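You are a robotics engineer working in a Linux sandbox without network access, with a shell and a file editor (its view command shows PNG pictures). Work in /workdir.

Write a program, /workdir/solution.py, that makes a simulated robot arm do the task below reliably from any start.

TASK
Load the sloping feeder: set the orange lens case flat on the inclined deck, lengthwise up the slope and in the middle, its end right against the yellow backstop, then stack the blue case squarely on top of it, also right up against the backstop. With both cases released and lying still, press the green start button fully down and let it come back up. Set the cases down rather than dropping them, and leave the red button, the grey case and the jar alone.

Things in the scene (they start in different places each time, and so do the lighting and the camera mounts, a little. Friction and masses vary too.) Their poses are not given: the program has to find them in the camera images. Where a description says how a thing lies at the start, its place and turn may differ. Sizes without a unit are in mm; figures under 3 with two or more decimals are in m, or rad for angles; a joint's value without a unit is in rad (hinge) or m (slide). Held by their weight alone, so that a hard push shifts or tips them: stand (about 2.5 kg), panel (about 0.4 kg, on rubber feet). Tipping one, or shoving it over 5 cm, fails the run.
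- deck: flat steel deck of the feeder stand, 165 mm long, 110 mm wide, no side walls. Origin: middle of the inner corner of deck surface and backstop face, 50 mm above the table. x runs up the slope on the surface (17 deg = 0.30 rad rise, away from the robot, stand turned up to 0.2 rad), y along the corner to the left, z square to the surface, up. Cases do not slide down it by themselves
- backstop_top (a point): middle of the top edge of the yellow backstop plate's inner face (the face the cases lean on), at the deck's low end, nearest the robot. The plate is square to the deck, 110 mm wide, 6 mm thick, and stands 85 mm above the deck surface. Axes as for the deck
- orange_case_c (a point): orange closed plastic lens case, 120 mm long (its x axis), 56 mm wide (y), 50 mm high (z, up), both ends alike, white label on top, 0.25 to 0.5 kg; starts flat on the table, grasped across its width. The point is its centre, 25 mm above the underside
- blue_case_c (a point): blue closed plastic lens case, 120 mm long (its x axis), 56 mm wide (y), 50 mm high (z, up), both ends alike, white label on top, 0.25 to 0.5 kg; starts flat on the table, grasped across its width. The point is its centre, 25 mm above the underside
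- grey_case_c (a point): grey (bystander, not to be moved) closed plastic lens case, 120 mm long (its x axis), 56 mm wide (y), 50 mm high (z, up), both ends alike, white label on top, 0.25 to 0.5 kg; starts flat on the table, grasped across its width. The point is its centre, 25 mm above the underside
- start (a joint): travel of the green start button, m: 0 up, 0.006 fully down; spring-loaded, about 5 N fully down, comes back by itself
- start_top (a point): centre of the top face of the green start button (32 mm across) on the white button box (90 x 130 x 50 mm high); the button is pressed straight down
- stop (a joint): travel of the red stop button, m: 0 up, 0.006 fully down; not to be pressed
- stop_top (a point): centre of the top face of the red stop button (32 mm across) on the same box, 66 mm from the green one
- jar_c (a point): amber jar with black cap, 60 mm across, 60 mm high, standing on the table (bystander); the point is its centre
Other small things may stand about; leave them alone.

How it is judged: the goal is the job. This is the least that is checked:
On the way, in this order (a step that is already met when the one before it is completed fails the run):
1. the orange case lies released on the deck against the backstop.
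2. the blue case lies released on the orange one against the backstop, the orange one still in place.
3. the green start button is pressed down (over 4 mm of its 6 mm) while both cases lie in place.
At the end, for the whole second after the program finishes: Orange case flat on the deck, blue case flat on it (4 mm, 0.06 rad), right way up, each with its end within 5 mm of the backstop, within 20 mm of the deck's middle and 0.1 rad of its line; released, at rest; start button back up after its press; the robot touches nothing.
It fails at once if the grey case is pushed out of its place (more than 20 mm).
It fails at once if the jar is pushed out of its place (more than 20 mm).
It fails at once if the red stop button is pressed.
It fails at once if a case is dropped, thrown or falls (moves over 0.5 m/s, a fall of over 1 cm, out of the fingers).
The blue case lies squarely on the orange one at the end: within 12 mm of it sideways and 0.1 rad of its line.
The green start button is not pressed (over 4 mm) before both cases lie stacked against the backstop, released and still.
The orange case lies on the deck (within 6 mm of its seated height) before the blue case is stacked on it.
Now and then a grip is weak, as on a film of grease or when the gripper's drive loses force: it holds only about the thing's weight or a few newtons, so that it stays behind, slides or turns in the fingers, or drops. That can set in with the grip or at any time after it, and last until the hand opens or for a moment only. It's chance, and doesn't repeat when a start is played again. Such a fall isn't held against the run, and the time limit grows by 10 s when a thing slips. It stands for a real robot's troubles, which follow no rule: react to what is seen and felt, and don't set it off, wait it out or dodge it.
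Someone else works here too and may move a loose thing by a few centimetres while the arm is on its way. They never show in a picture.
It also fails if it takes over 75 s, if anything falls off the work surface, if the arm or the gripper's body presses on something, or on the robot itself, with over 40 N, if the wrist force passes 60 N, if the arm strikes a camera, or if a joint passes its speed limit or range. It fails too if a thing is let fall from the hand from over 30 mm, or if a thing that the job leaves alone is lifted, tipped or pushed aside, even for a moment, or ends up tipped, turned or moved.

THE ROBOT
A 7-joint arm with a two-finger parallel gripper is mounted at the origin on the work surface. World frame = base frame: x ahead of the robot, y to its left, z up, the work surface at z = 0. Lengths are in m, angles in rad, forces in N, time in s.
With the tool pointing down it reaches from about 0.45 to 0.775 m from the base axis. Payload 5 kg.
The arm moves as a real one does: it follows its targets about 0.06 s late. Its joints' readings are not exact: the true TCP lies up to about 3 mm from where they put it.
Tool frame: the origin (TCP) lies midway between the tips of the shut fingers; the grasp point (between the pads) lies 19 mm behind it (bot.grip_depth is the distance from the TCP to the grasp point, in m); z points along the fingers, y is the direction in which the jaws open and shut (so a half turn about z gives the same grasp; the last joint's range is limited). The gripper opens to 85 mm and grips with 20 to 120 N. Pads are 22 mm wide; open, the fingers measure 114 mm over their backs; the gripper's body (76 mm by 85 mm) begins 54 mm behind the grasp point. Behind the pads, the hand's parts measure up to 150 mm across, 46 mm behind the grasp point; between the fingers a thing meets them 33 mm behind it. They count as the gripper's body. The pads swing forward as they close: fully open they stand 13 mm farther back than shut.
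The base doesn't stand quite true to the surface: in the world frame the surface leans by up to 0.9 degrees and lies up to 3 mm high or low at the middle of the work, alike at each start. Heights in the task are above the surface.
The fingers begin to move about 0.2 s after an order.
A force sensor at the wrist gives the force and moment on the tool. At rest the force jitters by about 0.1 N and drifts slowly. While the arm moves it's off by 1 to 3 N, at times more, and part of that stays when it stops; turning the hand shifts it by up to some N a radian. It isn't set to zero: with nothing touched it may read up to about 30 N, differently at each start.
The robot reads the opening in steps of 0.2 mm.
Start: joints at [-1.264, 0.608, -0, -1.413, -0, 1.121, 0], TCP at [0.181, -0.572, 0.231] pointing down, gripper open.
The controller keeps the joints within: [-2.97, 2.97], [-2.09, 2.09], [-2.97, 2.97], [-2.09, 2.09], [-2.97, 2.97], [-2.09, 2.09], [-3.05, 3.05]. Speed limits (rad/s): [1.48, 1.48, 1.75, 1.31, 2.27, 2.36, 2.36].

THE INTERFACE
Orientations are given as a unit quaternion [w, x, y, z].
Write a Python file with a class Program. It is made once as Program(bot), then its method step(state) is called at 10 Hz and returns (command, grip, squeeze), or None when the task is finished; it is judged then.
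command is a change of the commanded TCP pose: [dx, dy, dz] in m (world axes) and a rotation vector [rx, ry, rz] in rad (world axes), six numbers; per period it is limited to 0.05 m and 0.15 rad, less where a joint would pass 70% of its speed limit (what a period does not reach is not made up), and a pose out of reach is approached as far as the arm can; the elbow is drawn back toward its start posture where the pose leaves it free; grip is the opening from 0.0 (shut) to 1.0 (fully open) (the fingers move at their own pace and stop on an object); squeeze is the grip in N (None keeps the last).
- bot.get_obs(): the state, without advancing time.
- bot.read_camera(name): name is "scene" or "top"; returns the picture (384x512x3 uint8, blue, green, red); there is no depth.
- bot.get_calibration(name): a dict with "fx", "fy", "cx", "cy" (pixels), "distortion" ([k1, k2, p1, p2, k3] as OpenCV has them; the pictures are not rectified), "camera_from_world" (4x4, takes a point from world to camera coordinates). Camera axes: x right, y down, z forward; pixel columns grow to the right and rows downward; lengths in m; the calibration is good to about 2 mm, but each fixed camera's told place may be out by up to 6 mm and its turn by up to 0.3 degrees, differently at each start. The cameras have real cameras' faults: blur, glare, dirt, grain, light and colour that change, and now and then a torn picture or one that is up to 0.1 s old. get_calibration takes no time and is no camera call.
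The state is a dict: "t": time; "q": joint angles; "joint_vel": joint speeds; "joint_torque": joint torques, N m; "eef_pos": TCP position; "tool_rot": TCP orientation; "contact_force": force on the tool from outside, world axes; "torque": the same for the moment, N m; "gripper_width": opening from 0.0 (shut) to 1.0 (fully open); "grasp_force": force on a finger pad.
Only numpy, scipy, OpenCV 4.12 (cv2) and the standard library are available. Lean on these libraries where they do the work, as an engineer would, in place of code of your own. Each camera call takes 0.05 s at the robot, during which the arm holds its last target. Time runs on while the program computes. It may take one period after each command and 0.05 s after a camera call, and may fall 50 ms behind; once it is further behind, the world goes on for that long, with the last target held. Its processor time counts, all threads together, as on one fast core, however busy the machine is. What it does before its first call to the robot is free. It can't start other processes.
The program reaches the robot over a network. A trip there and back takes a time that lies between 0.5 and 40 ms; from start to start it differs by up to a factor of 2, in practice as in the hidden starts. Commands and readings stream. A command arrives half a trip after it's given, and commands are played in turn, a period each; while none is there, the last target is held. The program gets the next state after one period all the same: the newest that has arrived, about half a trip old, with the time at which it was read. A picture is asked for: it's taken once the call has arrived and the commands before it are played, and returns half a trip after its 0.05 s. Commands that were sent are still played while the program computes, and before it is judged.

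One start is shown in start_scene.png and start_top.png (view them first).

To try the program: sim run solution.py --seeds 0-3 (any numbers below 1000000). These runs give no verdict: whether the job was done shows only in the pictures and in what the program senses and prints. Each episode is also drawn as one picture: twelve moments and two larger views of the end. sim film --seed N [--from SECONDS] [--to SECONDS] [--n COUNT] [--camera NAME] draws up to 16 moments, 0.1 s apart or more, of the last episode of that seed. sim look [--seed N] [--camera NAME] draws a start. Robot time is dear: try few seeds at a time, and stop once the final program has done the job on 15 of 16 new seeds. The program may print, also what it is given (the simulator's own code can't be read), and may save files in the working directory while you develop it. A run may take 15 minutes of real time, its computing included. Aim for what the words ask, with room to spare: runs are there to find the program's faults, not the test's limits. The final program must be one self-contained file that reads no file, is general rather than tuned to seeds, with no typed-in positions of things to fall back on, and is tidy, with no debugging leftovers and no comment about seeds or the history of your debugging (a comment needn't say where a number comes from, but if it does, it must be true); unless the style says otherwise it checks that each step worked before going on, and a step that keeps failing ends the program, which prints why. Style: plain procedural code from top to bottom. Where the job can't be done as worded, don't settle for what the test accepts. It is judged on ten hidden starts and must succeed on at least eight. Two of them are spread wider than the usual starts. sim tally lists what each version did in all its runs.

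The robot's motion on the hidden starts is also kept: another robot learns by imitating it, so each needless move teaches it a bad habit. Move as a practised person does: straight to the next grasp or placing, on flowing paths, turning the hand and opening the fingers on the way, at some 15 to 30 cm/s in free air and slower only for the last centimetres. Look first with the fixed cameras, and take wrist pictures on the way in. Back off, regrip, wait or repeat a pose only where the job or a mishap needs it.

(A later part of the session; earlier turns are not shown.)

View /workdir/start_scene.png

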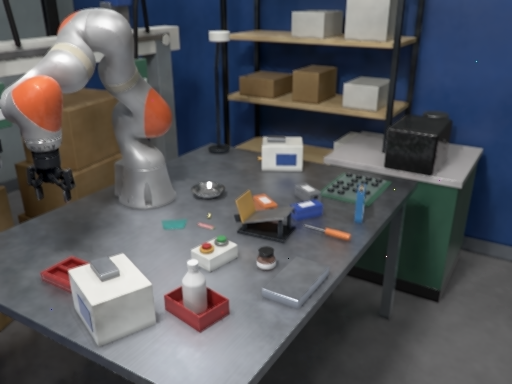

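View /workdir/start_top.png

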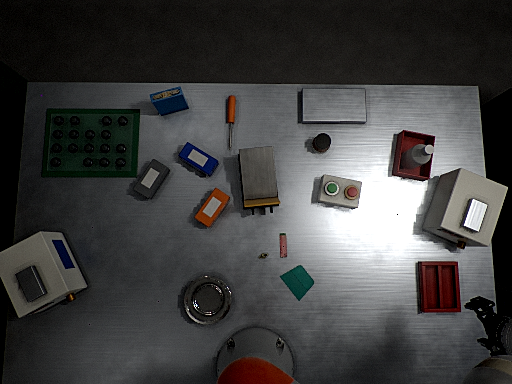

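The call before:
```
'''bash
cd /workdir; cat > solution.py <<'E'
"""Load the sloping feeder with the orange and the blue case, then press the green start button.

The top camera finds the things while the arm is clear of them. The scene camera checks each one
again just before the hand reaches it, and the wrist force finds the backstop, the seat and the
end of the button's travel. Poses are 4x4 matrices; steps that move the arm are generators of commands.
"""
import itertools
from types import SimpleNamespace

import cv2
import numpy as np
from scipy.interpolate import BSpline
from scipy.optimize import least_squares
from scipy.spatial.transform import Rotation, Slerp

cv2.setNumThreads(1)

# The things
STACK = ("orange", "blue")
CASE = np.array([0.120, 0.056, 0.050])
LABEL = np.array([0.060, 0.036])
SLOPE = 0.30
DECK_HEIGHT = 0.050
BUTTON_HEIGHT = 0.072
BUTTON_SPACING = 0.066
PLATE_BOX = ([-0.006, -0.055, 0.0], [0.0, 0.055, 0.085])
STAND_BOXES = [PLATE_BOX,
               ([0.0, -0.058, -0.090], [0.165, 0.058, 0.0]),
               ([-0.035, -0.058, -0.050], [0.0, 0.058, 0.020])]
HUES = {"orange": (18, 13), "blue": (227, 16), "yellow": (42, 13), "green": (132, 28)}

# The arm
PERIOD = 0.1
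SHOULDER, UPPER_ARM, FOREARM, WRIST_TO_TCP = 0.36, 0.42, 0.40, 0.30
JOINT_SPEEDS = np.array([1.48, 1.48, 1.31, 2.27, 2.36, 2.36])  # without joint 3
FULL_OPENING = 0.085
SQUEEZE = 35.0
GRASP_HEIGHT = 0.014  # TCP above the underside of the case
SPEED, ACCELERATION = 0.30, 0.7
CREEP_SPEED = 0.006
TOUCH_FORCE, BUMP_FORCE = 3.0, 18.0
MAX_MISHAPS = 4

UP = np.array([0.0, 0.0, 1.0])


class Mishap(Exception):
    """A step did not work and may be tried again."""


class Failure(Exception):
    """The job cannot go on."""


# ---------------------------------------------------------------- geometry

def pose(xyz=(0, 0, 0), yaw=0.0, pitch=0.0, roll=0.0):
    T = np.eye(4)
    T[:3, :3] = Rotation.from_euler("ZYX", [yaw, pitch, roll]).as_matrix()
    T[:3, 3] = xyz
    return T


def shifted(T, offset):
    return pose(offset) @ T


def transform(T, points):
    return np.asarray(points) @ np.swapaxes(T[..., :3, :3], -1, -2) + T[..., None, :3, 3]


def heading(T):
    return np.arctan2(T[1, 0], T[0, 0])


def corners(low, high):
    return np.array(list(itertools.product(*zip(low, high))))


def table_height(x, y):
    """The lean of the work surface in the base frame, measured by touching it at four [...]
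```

```text
0 0.36 [-0.005 -0.012] [0.575 0.319] [ 0.553 -0.378] | op 85 room 15 lean 0.12 al -2 h 231 284 T 3.4 2.4 q4 1.41-1.83 q6 0.48 q7 0.8 cpu 17 59 | op 85 room 15 lean 0.00 al 0 h 147 196 T 2.7 2.8 q4 1.83-1.96 q6 0.37 q7 1.9 cpu 17 33
1 0.34 [-0.    -0.009] [0.665 0.121] [ 0.487 -0.334] | op 85 room 15 lean 0.00 al 0 h 231 285 T 3.3 3.1 q4 1.41-1.92 q6 0.43 q7 1.3 cpu 17 59 | op 85 room 15 lean 0.00 al 0 h 136 171 T 3.2 3.2 q4 1.53-1.82 q6 0.43 q7 0.9 cpu 17 17
2 0.32 [-0.    -0.013] [0.437 0.118] [ 0.551 -0.334] | op 85 room 15 lean 0.12 al -2 h 231 284 T 3.9 3.2 q4 0.67-1.74 q6 0.52 q7 0.3 cpu 17 58 | op 85 room 15 lean 0.00 al 0 h 131 197 T 2.4 2.7 q4 1.72-1.88 q6 0.41 q7 0.5 cpu 16 30
3 0.32 [ 0.002 -0.031] [0.476 0.085] [ 0.456 -0.296] | op 85 room 15 lean 0.12 al -2 h 231 283 T 4.4 3.3 q4 0.86-1.88 q6 0.46 q7 0.8 cpu 16 57 | op 85 room 15 lean 0.24 al 16 h 150 197 T 2.5 2.7 q4 0.52-1.89 q6 0.46 q7 0.8 cpu 16 33
4 0.31 [0.019 0.002] [0.638 0.085] [ 0.498 -0.431] | op 85 room 14 lean 0.00 al 0 h 231 285 T 3.3 2.7 q4 1.41-1.78 q6 0.40 q7 0.7 cpu 17 54 | op 85 room 15 lean 0.00 al 0 h 130 171 T 3.3 3.3 q4 1.25-1.78 q6 0.40 q7 2.0 cpu 16 4
5 0.32 [-0.017 -0.004] [0.512 0.37 ] [ 0.524 -0.316] | op 85 room 15 lean 0.00 al 0 h 231 285 T 3.8 3.1 q4 1.41-1.74 q6 0.39 q7 1.8 cpu 17 59 | op 85 room 15 lean 0.00 al 0 h 130 197 T 2.4 2.7 q4 1.72-1.91 q6 0.39 q7 0.2 cpu 16 32
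6 0.32 [0.002 0.001] [0.473 0.166] [ 0.424 -0.4  ] | op 85 room 15 lean 0.12 al -2 h 231 284 T 3.4 3.2 q4 1.41-1.89 q6 0.47 q7 1.5 cpu 17 58 | op 85 room 15 lean 0.12 al -2 h 146 170 T 3.5 3.4 q4 1.37-1.92 q6 0.47 q7 0.6 cpu 16 12
7 0.33 [ 0.017 -0.023] [0.434 0.157] [ 0.509 -0.331] | op 85 room 15 lean 0.00 al 0 h 231 123 T 4.6 2.7 q4 1.28-1.81 q6 0.36 q7 0.2 cpu 17 5 | op 85 room 15 lean 0.00 al 0 h 147 172 T 2.2 2.1 q4 1.10-1.84 q6 0.36 q7 0.6 cpu 17 24
8 0.33 [0.008 0.008] [0.506 0.136] [ 0.491 -0.364] | op 85 room 15 lean 0.12 al -2 h 231 284 T 4.1 3.0 q4 1.07-1.92 q6 0.43 q7 1.4 cpu 17 60 | op 85 room 15 lean 0.12 al -2 h 137 170 T 2.5 2.5 q4 1.40-1.95 q6 0.43 q7 0.3 cpu 17 21
9 0.31 [-0.018  0.008] [0.503 0.295] [ 0.553 -0.311] | op 85 room 15 lean 0.00 al 0 h 231 285 T 3.4 2.5 q4 1.41-1.78 q6 0.40 q7 0.6 cpu 17 57 | op 85 room 15 lean 0.00 al 0 h 137 172 T 2.5 2.5 q4 1.19-1.81 q6 0.40 q7 1.5 cpu 16 25
10 0.32 [-0.036 -0.02 ] [0.461 0.073] [ 0.399 -0.356] | op 85 room 15 lean 0.00 al 0 h 231 285 T 4.0 2.5 q4 1.36-1.59 q6 0.47 q7 0.4 cpu 16 58 | op 85 room 15 lean 0.00 al 0 h 130 197 T 2.4 2.6 q4 1.22-1.63 q6 0.47 q7 0.2 cpu 17 33
11 0.33 [ 0.018 -0.015] [0.674 0.076] [ 0.499 -0.357] | op 85 room 15 lean 0.12 al -2 h 231 122 T 3.8 2.4 q4 1.41-1.95 q6 0.43 q7 0.6 cpu 17 4 | op 85 room 15 lean 0.24 al -4 h 134 171 T 2.1 2.1 q4 1.66-1.96 q6 0.43 q7 1.2 cpu 16 24
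12 0.32 [-0.004 -0.   ] [0.662 0.145] [ 0.552 -0.281] | op 85 room 15 lean 0.24 al -4 h 231 281 T 4.0 2.9 q4 1.29-1.89 q6 0.58 q7 0.7 cpu 17 57 | op 85 room 15 lean 0.24 al -4 h 133 169 T 2.4 2.4 q4 1.27-1.92 q6 0.58 q7 0.7 cpu 16 12
13 0.31 [ 0.007 -0.002] [0.53  0.319] [ 0.638 -0.244] | op 85 room 15 lean 0.00 al 0 h 231 284 T 3.7 2.6 q4 1.41-1.75 q6 0.41 q7 1.0 cpu 16 57 | op 85 room 15 lean 0.00 al 0 h 147 172 T 2.1 2.0 q4 0.98-1.74 q6 0.41 q7 0.2 cpu 16 24
14 0.31 [-0.037 -0.015] [0.47  0.118] [ 0.581 -0.219] | op 85 room 15 lean 0.12 al -2 h 231 283 T 4.1 3.0 q4 1.15-1.94 q6 0.43 q7 0.8 cpu 17 60 | op 85 room 15 lean 0.12 al -2 h 147 171 T 2.8 2.8 q4 1.14-1.97 q6 0.43 q7 0.4 cpu 17 26
15 0.33 [-0.007 -0.007] [0.572 0.289] [ 0.467 -0.353] | op 85 room 15 lean 0.00 al 0 h 231 285 T 3.9 2.5 q4 1.41-1.67 q6 0.43 q7 1.3 cpu 17 57 | op 85 room 15 lean 0.00 al 0 h 146 197 T 2.1 2.2 q4 1.64-1.95 q6 0.43 q7 1.2 cpu 16 33
16 0.33 [0.006 0.   ] [0.665 0.112] [ 0.362 -0.237] | op 85 room 15 lean 0.24 al -4 h 231 281 T 3.6 2.7 q4 1.41-1.88 q6 0.58 q7 0.7 cpu 16 61 | op 85 room 15 lean 0.24 al -4 h 133 169 T 2.8 2.7 q4 1.54-1.91 q6 0.58 q7 0.9 cpu 17 8
17 0.33 [ 0.019 -0.014] [0.629 0.052] [ 0.483 -0.355] | op 85 room 15 lean 0.00 al 0 h 231 283 T 4.3 3.5 q4 1.41-1.84 q6 0.37 q7 0.6 cpu 17 60 | op 85 room 15 lean 0.12 al -2 h 130 197 T 2.2 2.5 q4 1.67-1.92 q6 0.37 q7 0.4 cpu 17 34
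18 0.32 [-0.   -0.02] [0.707 0.112] [ 0.548 -0.36 ] | op 85 room 15 lean 0.00 al 0 h 231 284 T 4.7 3.4 q4 1.08-1.73 q6 0.40 q7 2.4 cpu 17 58 | op 85 room 15 lean 0.00 al 0 h 161 197 T 2.3 2.3 q4 1.65-1.77 q6 0.40 q7 1.8 cpu 16 32
19 0.32 [-0.005  0.009] [0.677 0.163] [ 0.515 -0.394] | op 85 room 15 lean 0.12 al -2 h 231 283 T 3.8 2.7 q4 1.41-1.85 q6 0.46 q7 0.2 cpu 17 58 | op 85 room 15 lean 0.12 al -2 h 131 195 T 2.6 2.8 q4 1.56-1.88 q6 0.46 q7 0.8 cpu 17 33
20 0.32 [-0.03   0.001] [0.437 0.106] [ 0.443 -0.352] | op 85 room 15 lean 0.00 al 0 h 231 285 T 4.2 3.0 q4 0.88-1.81 q6 0.36 q7 0.7 cpu 17 57 | op 85 room 15 lean 0.00 al 0 h 130 170 T 2.4 2.5 q4 1.56-1.85 q6 0.36 q7 0.3 cpu 17 9
21 0.32 [-0.008 -0.01 ] [0.41  0.127] [ 0.512 -0.41 ] | op 85 room 15 lean 0.00 al 0 h 231 283 T 4.7 3.3 q4 1.17-1.73 q6 0.40 q7 2.2 cpu 17 62 | op 85 room 15 lean 0.00 al 0 h 137 172 T 1.8 1.8 q4 1.16-1.76 q6 0.40 q7 0.6 cpu 17 25
22 0.33 [ 0.01  -0.001] [0.518 0.298] [ 0.454 -0.313] | op 85 room 15 lean 0.00 al 0 h 231 285 T 3.9 2.9 q4 1.41-1.77 q6 0.38 q7 1.3 cpu 17 59 | op 85 room 15 lean 0.00 al 0 h 147 197 T 1.9 2.0 q4 1.75-1.98 q6 0.38 q7 0.6 cpu 17 33
23 0.32 [0.009 0.001] [0.647 0.13 ] [ 0.503 -0.384] | op 85 room 15 lean 0.12 al -2 h 231 122 T 4.5 2.2 q4 1.11-1.74 q6 0.53 q7 1.7 cpu 17 9 | op 85 room 15 lean 0.00 al 0 h 147 197 T 2.3 2.4 q4 1.69-1.87 q6 0.42 q7 1.6 cpu 16 33
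24 0.33 [ 0.006 -0.012] [0.593 0.286] [ 0.553 -0.336] | op 85 room 15 lean 0.00 al 0 h 231 285 T 3.6 2.8 q4 1.41-1.84 q6 0.37 q7 0.8 cpu 17 57 | op 85 room 15 lean 0.00 al 0 h 148 172 T 2.0 1.9 q4 1.42-1.87 q6 0.37 q7 0.6 cpu 19 25
25 0.34 [-0.005 -0.013] [0.428 0.07 ] [ 0.604 -0.319] | op 85 room 10 lean 0.24 al 16 h 231 282 T 3.7 3.2 q4 0.54-1.67 q6 0.69 q7 0.1 cpu 17 58 | op 85 room 15 lean 0.00 al 0 h 148 171 T 2.2 2.2 q4 1.18-1.97 q6 0.38 q7 0.2 cpu 16 25
26 0.32 [ 0.007 -0.008] [0.665 0.115] [ 0.435 -0.252] | op 85 room 15 lean 0.12 al -2 h 231 122 T 4.6 2.5 q4 1.40-1.90 q6 0.44 q7 1.7 cpu 17 8 | op 85 room 15 lean 0.12 al -2 h 130 196 T 2.0 2.2 q4 1.82-1.93 q6 0.44 q7 0.7 cpu 16 33
27 MISHAP the two cameras do not agree on the feeder
28 0.33 [0.022 0.011] [0.425 0.112] [ 0.466 -0.253] | op 85 room 15 lean 0.12 al -2 h 231 283 T 4.2 3.2 q4 1.41-1.89 q6 0.45 q7 0.6 cpu 17 58 | op 85 room 15 lean 0.12 al -2 h 148 170 T 2.0 2.0 q4 1.28-1.92 q6 0.45 q7 0.4 cpu 16 20
29 0.32 [ 0.022 -0.004] [0.632 0.091] [ 0.446 -0.344] | op 85 room 15 lean 0.00 al 0 h 231 124 T 4.3 2.1 q4 1.13-1.82 q6 0.35 q7 0.6 cpu 16 12 | op 85 room 15 lean 0.12 al 8 h 147 197 T 2.0 2.1 q4 1.65-1.88 q6 0.35 q7 0.8 cpu 16 33
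30 0.32 [0.01 0.01] [0.536 0.313] [ 0.459 -0.353] | op 85 room 15 lean 0.00 al 0 h 231 123 T 3.8 2.8 q4 1.41-1.94 q6 0.34 q7 1.8 cpu 17 8 | op 85 room 15 lean 0.00 al 0 h 147 183 T 2.3 2.3 q4 1.41-1.97 q6 0.34 q7 0.9 cpu 16 29
31 0.32 [ 0.022 -0.004] [0.431 0.112] [ 0.458 -0.351] | op 85 room 15 lean 0.12 al -2 h 231 284 T 4.1 3.0 q4 0.92-1.78 q6 0.51 q7 0.8 cpu 16 57 | op 85 room 15 lean 0.00 al 0 h 133 171 T 1.8 1.9 q4 1.50-1.91 q6 0.41 q7 0.9 cpu 16 20
32 0.32 [-0.021 -0.023] [0.491 0.187] [ 0.46  -0.275] | op 85 room 15 lean 0.12 al -2 h 231 284 T 3.9 2.7 q4 1.25-1.78 q6 0.50 q7 1.4 cpu 17 57 | op 85 room 15 lean 0.00 al 0 h 130 170 T 2.3 2.3 q4 1.33-1.92 q6 0.39 q7 1.7 cpu 16 16
33 0.31 [-0.016  0.   ] [0.521 0.121] [ 0.572 -0.362] | op 85 room 15 lean 0.00 al 0 h 231 123 T 4.8 3.0 q4 1.41-1.82 q6 0.35 q7 0.3 cpu 17 4 | op 85 room 15 lean 0.00 al 0 h 147 172 T 2.4 2.3 q4 0.96-1.86 q6 0.35 q7 0.8 cpu 16 24
34 0.32 [-0.022  0.003] [0.566 0.289] [ 0.371 -0.257] | op 85 room 15 lean 0.00 al 0 h 231 125 T 4.0 2.1 q4 1.36-1.84 q6 0.36 q7 1.0 cpu 18 13 | op 85 room 15 lean 0.24 al -4 h 162 195 T 2.4 2.3 q4 1.60-2.01 q6 0.36 q7 1.1 cpu 17 32
35 0.32 [ 0.001 -0.   ] [0.479 0.355] [ 0.439 -0.335] | op 85 room 15 lean 0.12 al -2 h 231 284 T 3.2 2.8 q4 1.41-1.92 q6 0.47 q7 0.8 cpu 16 58 | op 85 room 15 lean 0.12 al -2 h 148 182 T 2.9 2.9 q4 1.10-1.94 q6 0.47 q7 1.4 cpu 16 29
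36 0.32 [-0.005  0.023] [0.668 0.139] [ 0.588 -0.234] | op 85 room 15 lean 0.00 al 0 h 231 284 T 4.4 3.2 q4 1.41-1.81 q6 0.36 q7 0.2 cpu 17 58 | op 85 room 15 lean 0.00 al 0 h 147 197 T 2.1 2.3 q4 1.78-1.93 q6 0.36 q7 0.2 cpu 16 33
37 0.32 [0.024 0.004] [0.479 0.241] [ 0.505 -0.362] | op 85 room 15 lean 0.00 al 0 h 231 286 T 3.7 2.9 q4 1.02-1.76 q6 0.44 q7 1.3 cpu 17 58 | op 85 room 15 lean 0.00 al 0 h 131 183 T 2.0 2.2 q4 1.74-1.93 q6 0.44 q7 0.9 cpu 16 30
38 0.32 [ 0.016 -0.03 ] [0.647 0.088] [ 0.478 -0.426] | op 85 room 15 lean 0.00 al 0 h 231 284 T 3.9 2.9 q4 1.41-1.80 q6 0.36 q7 1.2 cpu 17 58 | op 85 room 15 lean 0.00 al 0 h 130 182 T 2.3 2.5 q4 1.61-1.84 q6 0.36 q7 0.6 cpu 17 29
39 0.33 [0.002 0.007] [0.458 0.118] [ 0.513 -0.377] | op 85 room 15 lean 0.00 al 0 h 231 125 T 3.7 2.0 q4 1.19-1.67 q6 0.44 q7 1.1 cpu 16 12 | op 85 room 15 lean 0.00 al 0 h 133 171 T 2.7 2.7 q4 1.47-1.70 q6 0.44 q7 1.0 cpu 16 15
40 0.32 [ 0.011 -0.015] [0.548 0.283] [ 0.481 -0.428] | op 85 room 15 lean 0.12 al -2 h 231 124 T 3.5 2.1 q4 1.41-1.79 q6 0.50 q7 1.2 cpu 17 13 | op 85 room 15 lean 0.00 al 0 h 131 196 T 2.7 3.0 q4 1.79-2.04 q6 0.40 q7 1.8 cpu 16 33
41 0.32 [-0.001 -0.013] [0.695 0.124] [ 0.429 -0.362] | op 85 room 15 lean 0.00 al 0 h 231 124 T 4.7 2.5 q4 1.21-1.84 q6 0.35 q7 0.6 cpu 17 12 | op 85 room 15 lean 0.00 al 0 h 132 197 T 2.5 2.7 q4 1.70-1.87 q6 0.35 q7 1.8 cpu 16 32
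42 MISHAP the two cameras do not agree on the feeder
43 0.33 [0.007 0.007] [0.542 0.277] [ 0.541 -0.414] | op 85 room 15 lean 0.00 al 0 h 231 285 T 3.2 2.8 q4 1.41-1.96 q6 0.40 q7 1.2 cpu 17 58 | op 85 room 15 lean 0.12 al -2 h 147 183 T 2.8 2.9 q4 1.13-1.98 q6 0.40 q7 1.2 cpu 17 30
44 0.34 [ 0.022 -0.   ] [0.437 0.172] [ 0.583 -0.358] | op 85 room 15 lean 0.24 al -4 h 231 279 T 5.0 3.7 q4 1.00-1.89 q6 0.58 q7 1.1 cpu 17 61 | op 85 room 15 lean 0.24 al -4 h 149 182 T 2.4 2.5 q4 0.86-1.92 q6 0.58 q7 1.1 cpu 17 29
45 0.34 [0. 0.] [0.659 0.097] [ 0.418 -0.228] | op 85 room 15 lean 0.00 al 0 h 231 284 T 3.9 2.9 q4 1.41-1.95 q6 0.37 q7 1.1 cpu 17 59 | op 85 room 15 lean 0.00 al 0 h 132 171 T 2.4 2.4 q4 1.47-1.85 q6 0.37 q7 1.1 cpu 17 17
46 0.35 [-0.015 -0.016] [0.551 0.307] [ 0.42  -0.294] | op 85 room 15 lean 0.00 al 0 h 231 285 T 3.2 2.6 q4 1.41-1.87 q6 0.51 q7 0.5 cpu 17 63 | op 85 room 15 lean 0.00 al 0 h 137 171 T 2.0 1.9 q4 1.19-1.59 q6 0.51 q7 0.5 cpu 17 21
47 0.34 [-0.005 -0.003] [0.665 0.082] [ 0.56  -0.311] | op 85 room 15 lean 0.00 al 0 h 231 285 T 3.1 2.4 q4 1.41-1.92 q6 0.41 q7 0.3 cpu 16 61 | op 85 room 15 lean 0.00 al 0 h 130 171 T 2.8 2.9 q4 1.25-1.74 q6 0.41 q7 0.1 cpu 17 13
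48 0.36 [ 0.016 -0.017] [0.518 0.256] [ 0.446 -0.393] | op 85 room 15 lean 0.00 al 0 h 231 285 T 3.3 2.9 q4 1.41-1.89 q6 0.37 q7 1.0 cpu 17 61 | op 85 room 15 lean 0.00 al 0 h 147 172 T 2.4 2.4 q4 1.40-1.92 q6 0.37 q7 0.8 cpu 17 26
49 0.33 [ 0.019 -0.024] [0.488 0.334] [ 0.61  -0.337] | op 85 room 15 lean 0.12 al -2 h 231 284 T 4.1 3.5 q4 0.82-1.90 q6 0.47 q7 0.7 cpu 17 59 | op 85 room 15 lean 0.12 al -2 h 148 171 T 2.5 2.5 q4 1.61-1.93 q6 0.47 q7 0.7 cpu 17 26
50 0.32 [-0.013  0.012] [0.542 0.334] [ 0.614 -0.295] | op 85 room 15 lean 0.12 al -2 h 231 284 T 4.2 3.2 q4 0.75-1.89 q6 0.45 q7 0.4 cpu 17 59 | op 85 room 15 lean 0.12 al -2 h 147 196 T 2.2 2.3 q4 1.85-1.95 q6 0.45 q7 0.8 cpu 16 34
51 0.32 [-0.007 -0.012] [0.437 0.109] [ 0.465 -0.312] | op 85 room 15 lean 0.12 al -2 h 231 122 T 5.0 3.1 q4 1.17-1.78 q6 0.50 q7 0.3 cpu 17 4 | op 85 room 15 lean 0.00 al 0 h 138 172 T 2.0 2.0 q4 1.37-1.92 q6 0.40 q7 1.2 cpu 16 25
52 0.32 [ 0.011 -0.01 ] [0.62  0.193] [ 0.493 -0.425] | op 85 room 15 lean 0.12 al -2 h 231 283 T 3.8 2.9 q4 1.41-1.93 q6 0.43 q7 1.2 cpu 17 57 | op 85 room 15 lean 0.12 al -2 h 146 170 T 3.2 3.1 q4 1.05-1.96 q6 0.43 q7 0.3 cpu 17 17
53 0.32 [-0.034  0.006] [0.524 0.361] [ 0.573 -0.281] | op 85 room 15 lean 0.12 al -2 h 231 283 T 4.1 3.1 q4 1.37-1.91 q6 0.46 q7 0.7 cpu 17 56 | op 85 room 15 lean 0.12 al -2 h 149 183 T 2.2 2.3 q4 0.99-1.94 q6 0.46 q7 0.6 cpu 16 29
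54 0.32 [-0.026 -0.001] [0.692 0.169] [ 0.484 -0.424] | op 85 room 15 lean 0.12 al -2 h 231 124 T 3.8 2.4 q4 1.41-1.93 q6 0.45 q7 0.9 cpu 17 12 | op 85 room 15 lean 0.12 al -2 h 147 170 T 3.1 3.0 q4 1.44-1.95 q6 0.45 q7 1.6 cpu 16 20
55 0.31 [0.01  0.006] [0.422 0.163] [ 0.439 -0.277] | op 85 room 15 lean 0.00 al 0 h 231 283 T 4.3 3.0 q4 1.41-1.74 q6 0.39 q7 0.4 cpu 16 56 | op 85 room 15 lean 0.00 al 0 h 147 198 T 2.0 2.1 q4 1.47-1.78 q6 0.39 q7 1.5 cpu 16 32
56 0.31 [-0.029  0.005] [0.449 0.094] [ 0.487 -0.254] | op 85 room 15 lean 0.12 al -2 h 231 284 T 4.0 3.0 q4 1.15-1.90 q6 0.45 q7 0.5 cpu 16 56 | op 85 room 15 lean 0.12 al -2 h 148 182 T 2.8 2.7 q4 0.91-1.93 q6 0.45 q7 1.3 cpu 16 28
57 0.31 [ 0.021 -0.017] [0.542 0.325] [ 0.437 -0.366] | op 85 room 15 lean 0.00 al 0 h 231 285 T 3.7 2.7 q4 1.35-1.79 q6 0.39 q7 0.7 cpu 16 57 | op 85 room 15 lean 0.12 al -2 h 147 197 T 1.9 2.1 q4 1.66-1.93 q6 0.39 q7 0.7 cpu 16 33
58 0.31 [ 0.028 -0.007] [0.491 0.106] [ 0.404 -0.279] | op 85 room 15 lean 0.12 al -2 h 231 284 T 4.1 3.0 q4 0.93-1.84 q6 0.47 q7 0.5 cpu 15 57 | op 85 room 15 lean 0.00 al 0 h 130 181 T 2.7 2.9 q4 1.42-1.97 q6 0.37 q7 2.4 cpu 16 28
59 0.31 [-0.014  0.014] [0.503 0.355] [ 0.485 -0.419] | op 85 room 15 lean 0.00 al 0 h 231 284 T 3.8 3.1 q4 1.41-1.81 q6 0.37 q7 1.5 cpu 17 56 | op 85 room 15 lean 0.00 al 0 h 130 171 T 2.5 2.6 q4 1.28-1.84 q6 0.37 q7 1.8 cpu 16 16
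60 0.31 [-0.006  0.018] [0.77  0.151] [ 0.428 -0.324] | op 85 room 15 lean 0.00 al 0 h 231 136 T 5.0 3.2 q4 1.05-1.92 q6 0.36 q7 0.9 cpu 16 16 | op 85 room 15 lean 0.00 al 0 h 147 171 T 2.3 2.2 q4 1.55-1.94 q6 0.36 q7 0.9 cpu 16 20
61 MISHAP the two cameras do not agree on the feeder
62 0.31 [-0.009 -0.022] [0.533 0.328] [ 0.503 -0.334] | op 85 room 15 lean 0.00 al 0 h 231 125 T 3.5 1.9 q4 1.41-1.81 q6 0.37 q7 0.7 cpu 16 12 | op 85 room 15 lean 0.00 al 0 h 130 172 T 2.3 2.4 q4 1.65-1.84 q6 0.37 q7 0.9 cpu 15 24
63 0.31 [-0.039  0.019] [0.485 0.301] [ 0.387 -0.266] | op 85 room 15 lean 0.00 al 0 h 231 285 T 3.9 2.8 q4 1.21-1.82 q6 0.36 q7 0.5 cpu 17 60 | op 85 room 15 lean 0.00 al 0 h 133 198 T 1.8 2.0 q4 1.74-1.85 q6 0.36 q7 0.9 cpu 17 32
64 0.30 [-0.002 -0.007] [0.626 0.091] [ 0.534 -0.248] | op 85 room 15 lean 0.00 al 0 h 231 283 T 4.6 3.3 q4 1.41-1.82 q6 0.35 q7 0.5 cpu 16 55 | op 85 room 15 lean 0.00 al 0 h 146 197 T 2.2 2.4 q4 1.70-1.86 q6 0.35 q7 1.4 cpu 16 31
65 0.30 [ 0.003 -0.014] [0.446 0.127] [ 0.455 -0.41 ] | op 85 room 15 lean 0.12 al -2 h 231 123 T 4.6 3.0 q4 1.14-1.81 q6 0.49 q7 0.3 cpu 16 8 | op 85 room 15 lean 0.00 al 0 h 131 184 T 1.9 2.1 q4 1.69-1.94 q6 0.40 q7 1.1 cpu 16 27
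66 0.32 [-0.002 -0.009] [0.422 0.076] [ 0.565 -0.374] | op 85 room 15 lean 0.00 al 0 h 231 285 T 3.9 2.8 q4 1.41-1.68 q6 0.44 q7 0.5 cpu 16 58 | op 85 room 15 lean 0.00 al 0 h 130 197 T 2.3 2.6 q4 1.65-1.87 q6 0.44 q7 0.5 cpu 16 33
67 0.32 [0.004 0.014] [0.425 0.145] [ 0.454 -0.406] | op 85 room 15 lean 0.00 al 0 h 231 285 T 3.6 3.0 q4 1.41-1.77 q6 0.37 q7 1.7 cpu 16 57 | op 85 room 15 lean 0.00 al 0 h 130 181 T 2.9 3.0 q4 1.45-1.81 q6 0.37 q7 0.7 cpu 16 29
68 0.30 [ 0.011 -0.004] [0.575 0.295] [ 0.59  -0.337] | op 85 room 15 lean 0.12 al -2 h 231 284 T 3.7 2.9 q4 1.06-1.89 q6 0.47 q7 0.9 cpu 16 58 | op 85 room 15 lean 0.12 al -2 h 148 197 T 1.9 2.0 q4 1.85-1.96 q6 0.47 q7 0.6 cpu 16 31
69 0.31 [-0.006  0.007] [0.677 0.124] [ 0.45  -0.268] | op 85 room 15 lean 0.12 al -2 h 231 283 T 4.5 3.4 q4 1.09-1.85 q6 0.48 q7 1.4 cpu 16 54 | op 85 room 15 lean 0.00 al 0 h 137 183 T 1.9 2.0 q4 1.80-1.97 q6 0.41 q7 0.8 cpu 16 29
70 0.31 [-0.022 -0.008] [0.473 0.151] [ 0.446 -0.228] | op 85 room 15 lean 0.00 al 0 h 231 124 T 4.4 2.4 q4 1.41-1.77 q6 0.39 q7 1.1 cpu 17 13 | op 85 room 15 lean 0.00 al 0 h 147 172 T 1.9 1.8 q4 1.29-1.81 q6 0.39 q7 0.5 cpu 16 25
71 0.32 [ 0.024 -0.002] [0.428 0.121] [ 0.465 -0.296] | op 85 room 15 lean 0.12 al -2 h 231 283 T 4.2 3.0 q4 1.02-1.90 q6 0.45 q7 0.6 cpu 17 59 | op 85 room 15 lean 0.12 al -2 h 137 170 T 2.3 2.3 q4 1.62-1.93 q6 0.45 q7 0.3 cpu 16 13
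72 0.33 [ 0.012 -0.007] [0.446 0.067] [ 0.562 -0.267] | op 85 room 15 lean 0.00 al 0 h 231 285 T 3.8 2.9 q4 1.22-1.81 q6 0.35 q7 1.2 cpu 17 58 | op 85 room 15 lean 0.00 al 0 h 130 197 T 2.3 2.6 q4 1.54-1.85 q6 0.35 q7 0.2 cpu 17 34
73 0.33 [-0.003 -0.022] [0.452 0.103] [ 0.493 -0.447] | op 85 room 15 lean 0.00 al 0 h 231 124 T 4.2 2.9 q4 1.41-1.70 q6 0.58 q7 0.9 cpu 16 4 | op 85 room 15 lean 0.00 al 0 h 147 171 T 2.6 2.4 q4 1.36-1.55 q6 0.58 q7 0.9 cpu 17 17
74 0.33 [0.011 0.007] [0.62  0.139] [ 0.542 -0.361] | op 85 room 15 lean 0.12 al -2 h 231 283 T 4.0 3.2 q4 1.41-1.97 q6 0.45 q7 1.1 cpu 16 57 | op 85 room 15 lean 0.12 al -2 h 146 170 T 3.0 2.9 q4 1.48-1.95 q6 0.45 q7 0.5 cpu 16 16
75 0.33 [ 0.022 -0.005] [0.479 0.121] [ 0.47  -0.343] | op 85 room 15 lean 0.00 al 0 h 231 285 T 3.6 3.2 q4 1.25-1.85 q6 0.39 q7 1.4 cpu 17 59 | op 85 room 15 lean 0.00 al 0 h 130 171 T 2.6 2.6 q4 1.69-1.88 q6 0.39 q7 1.1 cpu 16 14
76 0.33 [-0.022  0.012] [0.545 0.268] [ 0.545 -0.264] | op 77 room 10 lean 0.12 al -2 h 231 283 T 4.1 2.6 q4 1.41-1.93 q6 0.43 q7 1.1 cpu 17 59 | op 77 room 5 lean 0.12 al -10 h 148 182 T 1.9 2.0 q4 1.27-1.98 q6 0.43 q7 0.4 cpu 17 29
77 0.33 [ 0.01  -0.013] [0.68 0.1 ] [ 0.42  -0.359] | op 85 room 15 lean 0.12 al -2 h 231 122 T 4.2 2.7 q4 1.41-1.87 q6 0.47 q7 0.4 cpu 17 4 | op 85 room 15 lean 0.12 al -2 h 134 171 T 1.8 1.8 q4 1.65-1.90 q6 0.47 q7 0.5 cpu 16 26
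78 0.34 [-0.01  -0.002] [ 0.77  -0.296] [ 0.513 -0.297] | op 85 room 15 lean 0.00 al 0 h 231 285 T 3.3 2.8 q4 1.41-1.68 q6 0.47 q7 0.9 cpu 18 60 | op 85 room 15 lean 0.00 al 0 h 137 171 T 2.7 2.6 q4 1.14-1.71 q6 0.47 q7 1.5 cpu 17 21
79 0.35 [0.012 0.012] [0.482 0.298] [ 0.475 -0.437] | op 85 room 10 lean 0.12 al 18 h 231 129 T 4.1 2.7 q4 1.27-1.72 q6 0.55 q7 0.3 cpu 18 9 | op 85 room 15 lean 0.00 al 0 h 142 172 T 2.3 2.3 q4 1.28-1.91 q6 0.42 q7 1.2 cpu 17 26
80 MISHAP the two cameras do not agree on the feeder
81 0.34 [ 0.001 -0.001] [0.53  0.268] [ 0.464 -0.425] | op 85 room 15 lean 0.00 al 0 h 231 285 T 3.2 3.0 q4 1.41-1.79 q6 0.43 q7 1.2 cpu 17 60 | op 85 room 15 lean 0.00 al 0 h 130 171 T 2.4 2.4 q4 1.77-1.96 q6 0.43 q7 0.8 cpu 17 5
82 0.34 [0.004 0.012] [0.62  0.295] [ 0.491 -0.276] | op 85 room 15 lean 0.12 al -2 h 231 284 T 4.2 3.5 q4 0.46-1.82 q6 0.50 q7 0.5 cpu 18 61 | op 85 room 15 lean 0.00 al 0 h 133 170 T 2.2 2.1 q4 1.77-1.94 q6 0.42 q7 0.7 cpu 17 18
83 0.33 [-0.016 -0.022] [0.443 0.112] [ 0.553 -0.324] | op 85 room 15 lean 0.00 al 0 h 231 284 T 4.1 2.8 q4 1.41-1.76 q6 0.38 q7 0.8 cpu 17 58 | op 85 room 15 lean 0.00 al 0 h 132 172 T 1.9 1.9 q4 1.22-1.79 q6 0.38 q7 1.2 cpu 16 26
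84 0.33 [-0.015  0.008] [0.713 0.199] [ 0.46  -0.387] | op 85 room 15 lean 0.00 al 0 h 231 284 T 4.7 3.4 q4 1.01-1.81 q6 0.36 q7 1.9 cpu 17 58 | op 85 room 15 lean 0.00 al 0 h 132 183 T 1.7 1.9 q4 1.59-1.85 q6 0.36 q7 0.4 cpu 17 30
85 MISHAP the two cameras do not agree on the feeder
86 0.33 [0.019 0.004] [0.635 0.094] [ 0.548 -0.357] | op 85 room 15 lean 0.12 al -2 h 231 283 T 4.1 3.2 q4 1.41-1.88 q6 0.46 q7 0.3 cpu 17 60 | op 85 room 15 lean 0.12 al -2 h 131 170 T 3.0 3.0 q4 1.48-1.91 q6 0.46 q7 0.4 cpu 17 4
87 0.33 [-0.02  -0.024] [0.68  0.085] [ 0.588 -0.41 ] | op 85 room 15 lean 0.00 al 0 h 231 284 T 3.6 2.7 q4 1.41-1.93 q6 0.35 q7 0.5 cpu 16 58 | op 85 room 15 lean 0.00 al 0 h 130 196 T 2.9 3.1 q4 1.76-1.87 q6 0.35 q7 2.0 cpu 17 33
88 0.34 [-0.032 -0.012] [0.452 0.076] [ 0.455 -0.343] | op 85 room 15 lean 0.00 al 0 h 231 125 T 4.1 2.2 q4 1.41-1.73 q6 0.41 q7 0.5 cpu 17 14 | op 85 room 15 lean 0.00 al 0 h 148 172 T 1.9 1.8 q4 1.23-1.76 q6 0.41 q7 0.5 cpu 18 26
89 0.32 [0.015 0.005] [0.437 0.13 ] [ 0.386 -0.394] | op 85 room 15 lean 0.00 al 0 h 231 284 T 4.2 3.4 q4 1.41-1.76 q6 0.38 q7 1.7 cpu 15 58 | op 85 room 15 lean 0.00 al 0 h 148 172 T 2.2 2.1 q4 1.01-1.79 q6 0.38 q7 1.3 cpu 17 24
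90 0.30 [-0.004  0.01 ] [0.494 0.091] [ 0.439 -0.392] | op 85 room 15 lean 0.24 al -4 h 231 281 T 4.1 2.9 q4 1.35-1.90 q6 0.57 q7 1.4 cpu 16 55 | op 85 room 15 lean 0.24 al -4 h 137 169 T 2.7 2.7 q4 1.41-1.93 q6 0.57 q7 0.2 cpu 16 16
91 0.31 [ 0.015 -0.004] [0.599 0.301] [ 0.4   -0.313] | op 85 room 15 lean 0.00 al 0 h 231 285 T 3.5 2.4 q4 1.41-1.78 q6 0.39 q7 0.4 cpu 16 58 | op 85 room 15 lean 0.00 al 0 h 132 171 T 2.2 2.2 q4 1.18-1.77 q6 0.39 q7 1.5 cpu 17 21
92 0.33 [-0.005 -0.021] [0.704 0.13 ] [ 0.387 -0.21 ] | op 85 room 15 lean 0.12 al -2 h 231 123 T 4.4 2.3 q4 1.41-1.87 q6 0.47 q7 0.4 cpu 17 13 | op 85 room 15 lean 0.12 al -10 h 148 169 T 1.9 1.9 q4 1.48-1.92 q6 0.47 q7 0.9 cpu 16 25
93 0.32 [-0.022  0.013] [0.491 0.073] [ 0.427 -0.409] | op 77 room 10 lean 0.00 al 0 h 231 284 T 4.1 3.2 q4 1.41-1.78 q6 0.37 q7 2.0 cpu 16 57 | op 85 room 15 lean 0.00 al 0 h 130 183 T 2.4 2.6 q4 1.37-1.81 q6 0.37 q7 1.9 cpu 16 28
94 0.32 [-0.005  0.013] [0.566 0.352] [ 0.422 -0.253] | op 85 room 15 lean 0.00 al 0 h 231 284 T 4.1 2.7 q4 1.41-1.80 q6 0.37 q7 1.4 cpu 17 59 | op 85 room 15 lean 0.00 al 0 h 132 170 T 2.1 2.0 q4 1.08-1.83 q6 0.37 q7 1.4 cpu 17 21
95 0.33 [-0.004  0.009] [0.434 0.166] [ 0.553 -0.41 ] | op 85 room 15 lean 0.12 al -2 h 231 124 T 3.9 1.7 q4 1.29-1.75 q6 0.52 q7 0.3 cpu 17 13 | op 85 room 15 lean 0.00 al 0 h 131 170 T 2.6 2.7 q4 1.32-1.89 q6 0.41 q7 1.6 cpu 16 21
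96 0.32 [ 0.031 -0.014] [0.539 0.274] [ 0.461 -0.261] | op 85 room 15 lean 0.12 al -2 h 231 283 T 3.8 2.9 q4 1.41-2.02 q6 0.42 q7 1.6 cpu 17 59 | op 85 room 15 lean 0.24 al 16 h 150 197 T 2.5 2.5 q4 0.76-1.96 q6 0.42 q7 1.1 cpu 16 34
97 0.33 [-0.018  0.01 ] [0.509 0.34 ] [ 0.486 -0.368] | op 85 room 15 lean 0.00 al 0 h 231 285 T 4.2 3.1 q4 0.94-1.88 q6 0.39 q7 1.1 cpu 17 58 | op 85 room 15 lean 0.00 al 0 h 147 172 T 2.2 2.1 q4 1.62-1.90 q6 0.39 q7 1.2 cpu 17 26
98 0.34 [-0.027  0.015] [ 0.56  -0.002] [ 0.4   -0.411] | op 85 room 15 lean 0.12 al -2 h 231 283 T 4.3 3.4 q4 0.86-1.80 q6 0.50 q7 0.4 cpu 17 61 | op 85 room 15 lean 0.00 al 0 h 131 171 T 2.2 2.2 q4 1.68-1.93 q6 0.41 q7 0.9 cpu 17 13
99 0.33 [-0.018 -0.014] [0.443 0.106] [ 0.5   -0.212] | op 85 room 14 lean 0.00 al -8 h 231 285 T 4.2 3.0 q4 1.01-1.93 q6 0.31 q7 0.6 cpu 17 59 | op 85 room 15 lean 0.00 al 0 h 146 171 T 2.5 2.4 q4 1.26-1.96 q6 0.31 q7 0.6 cpu 17 21
```

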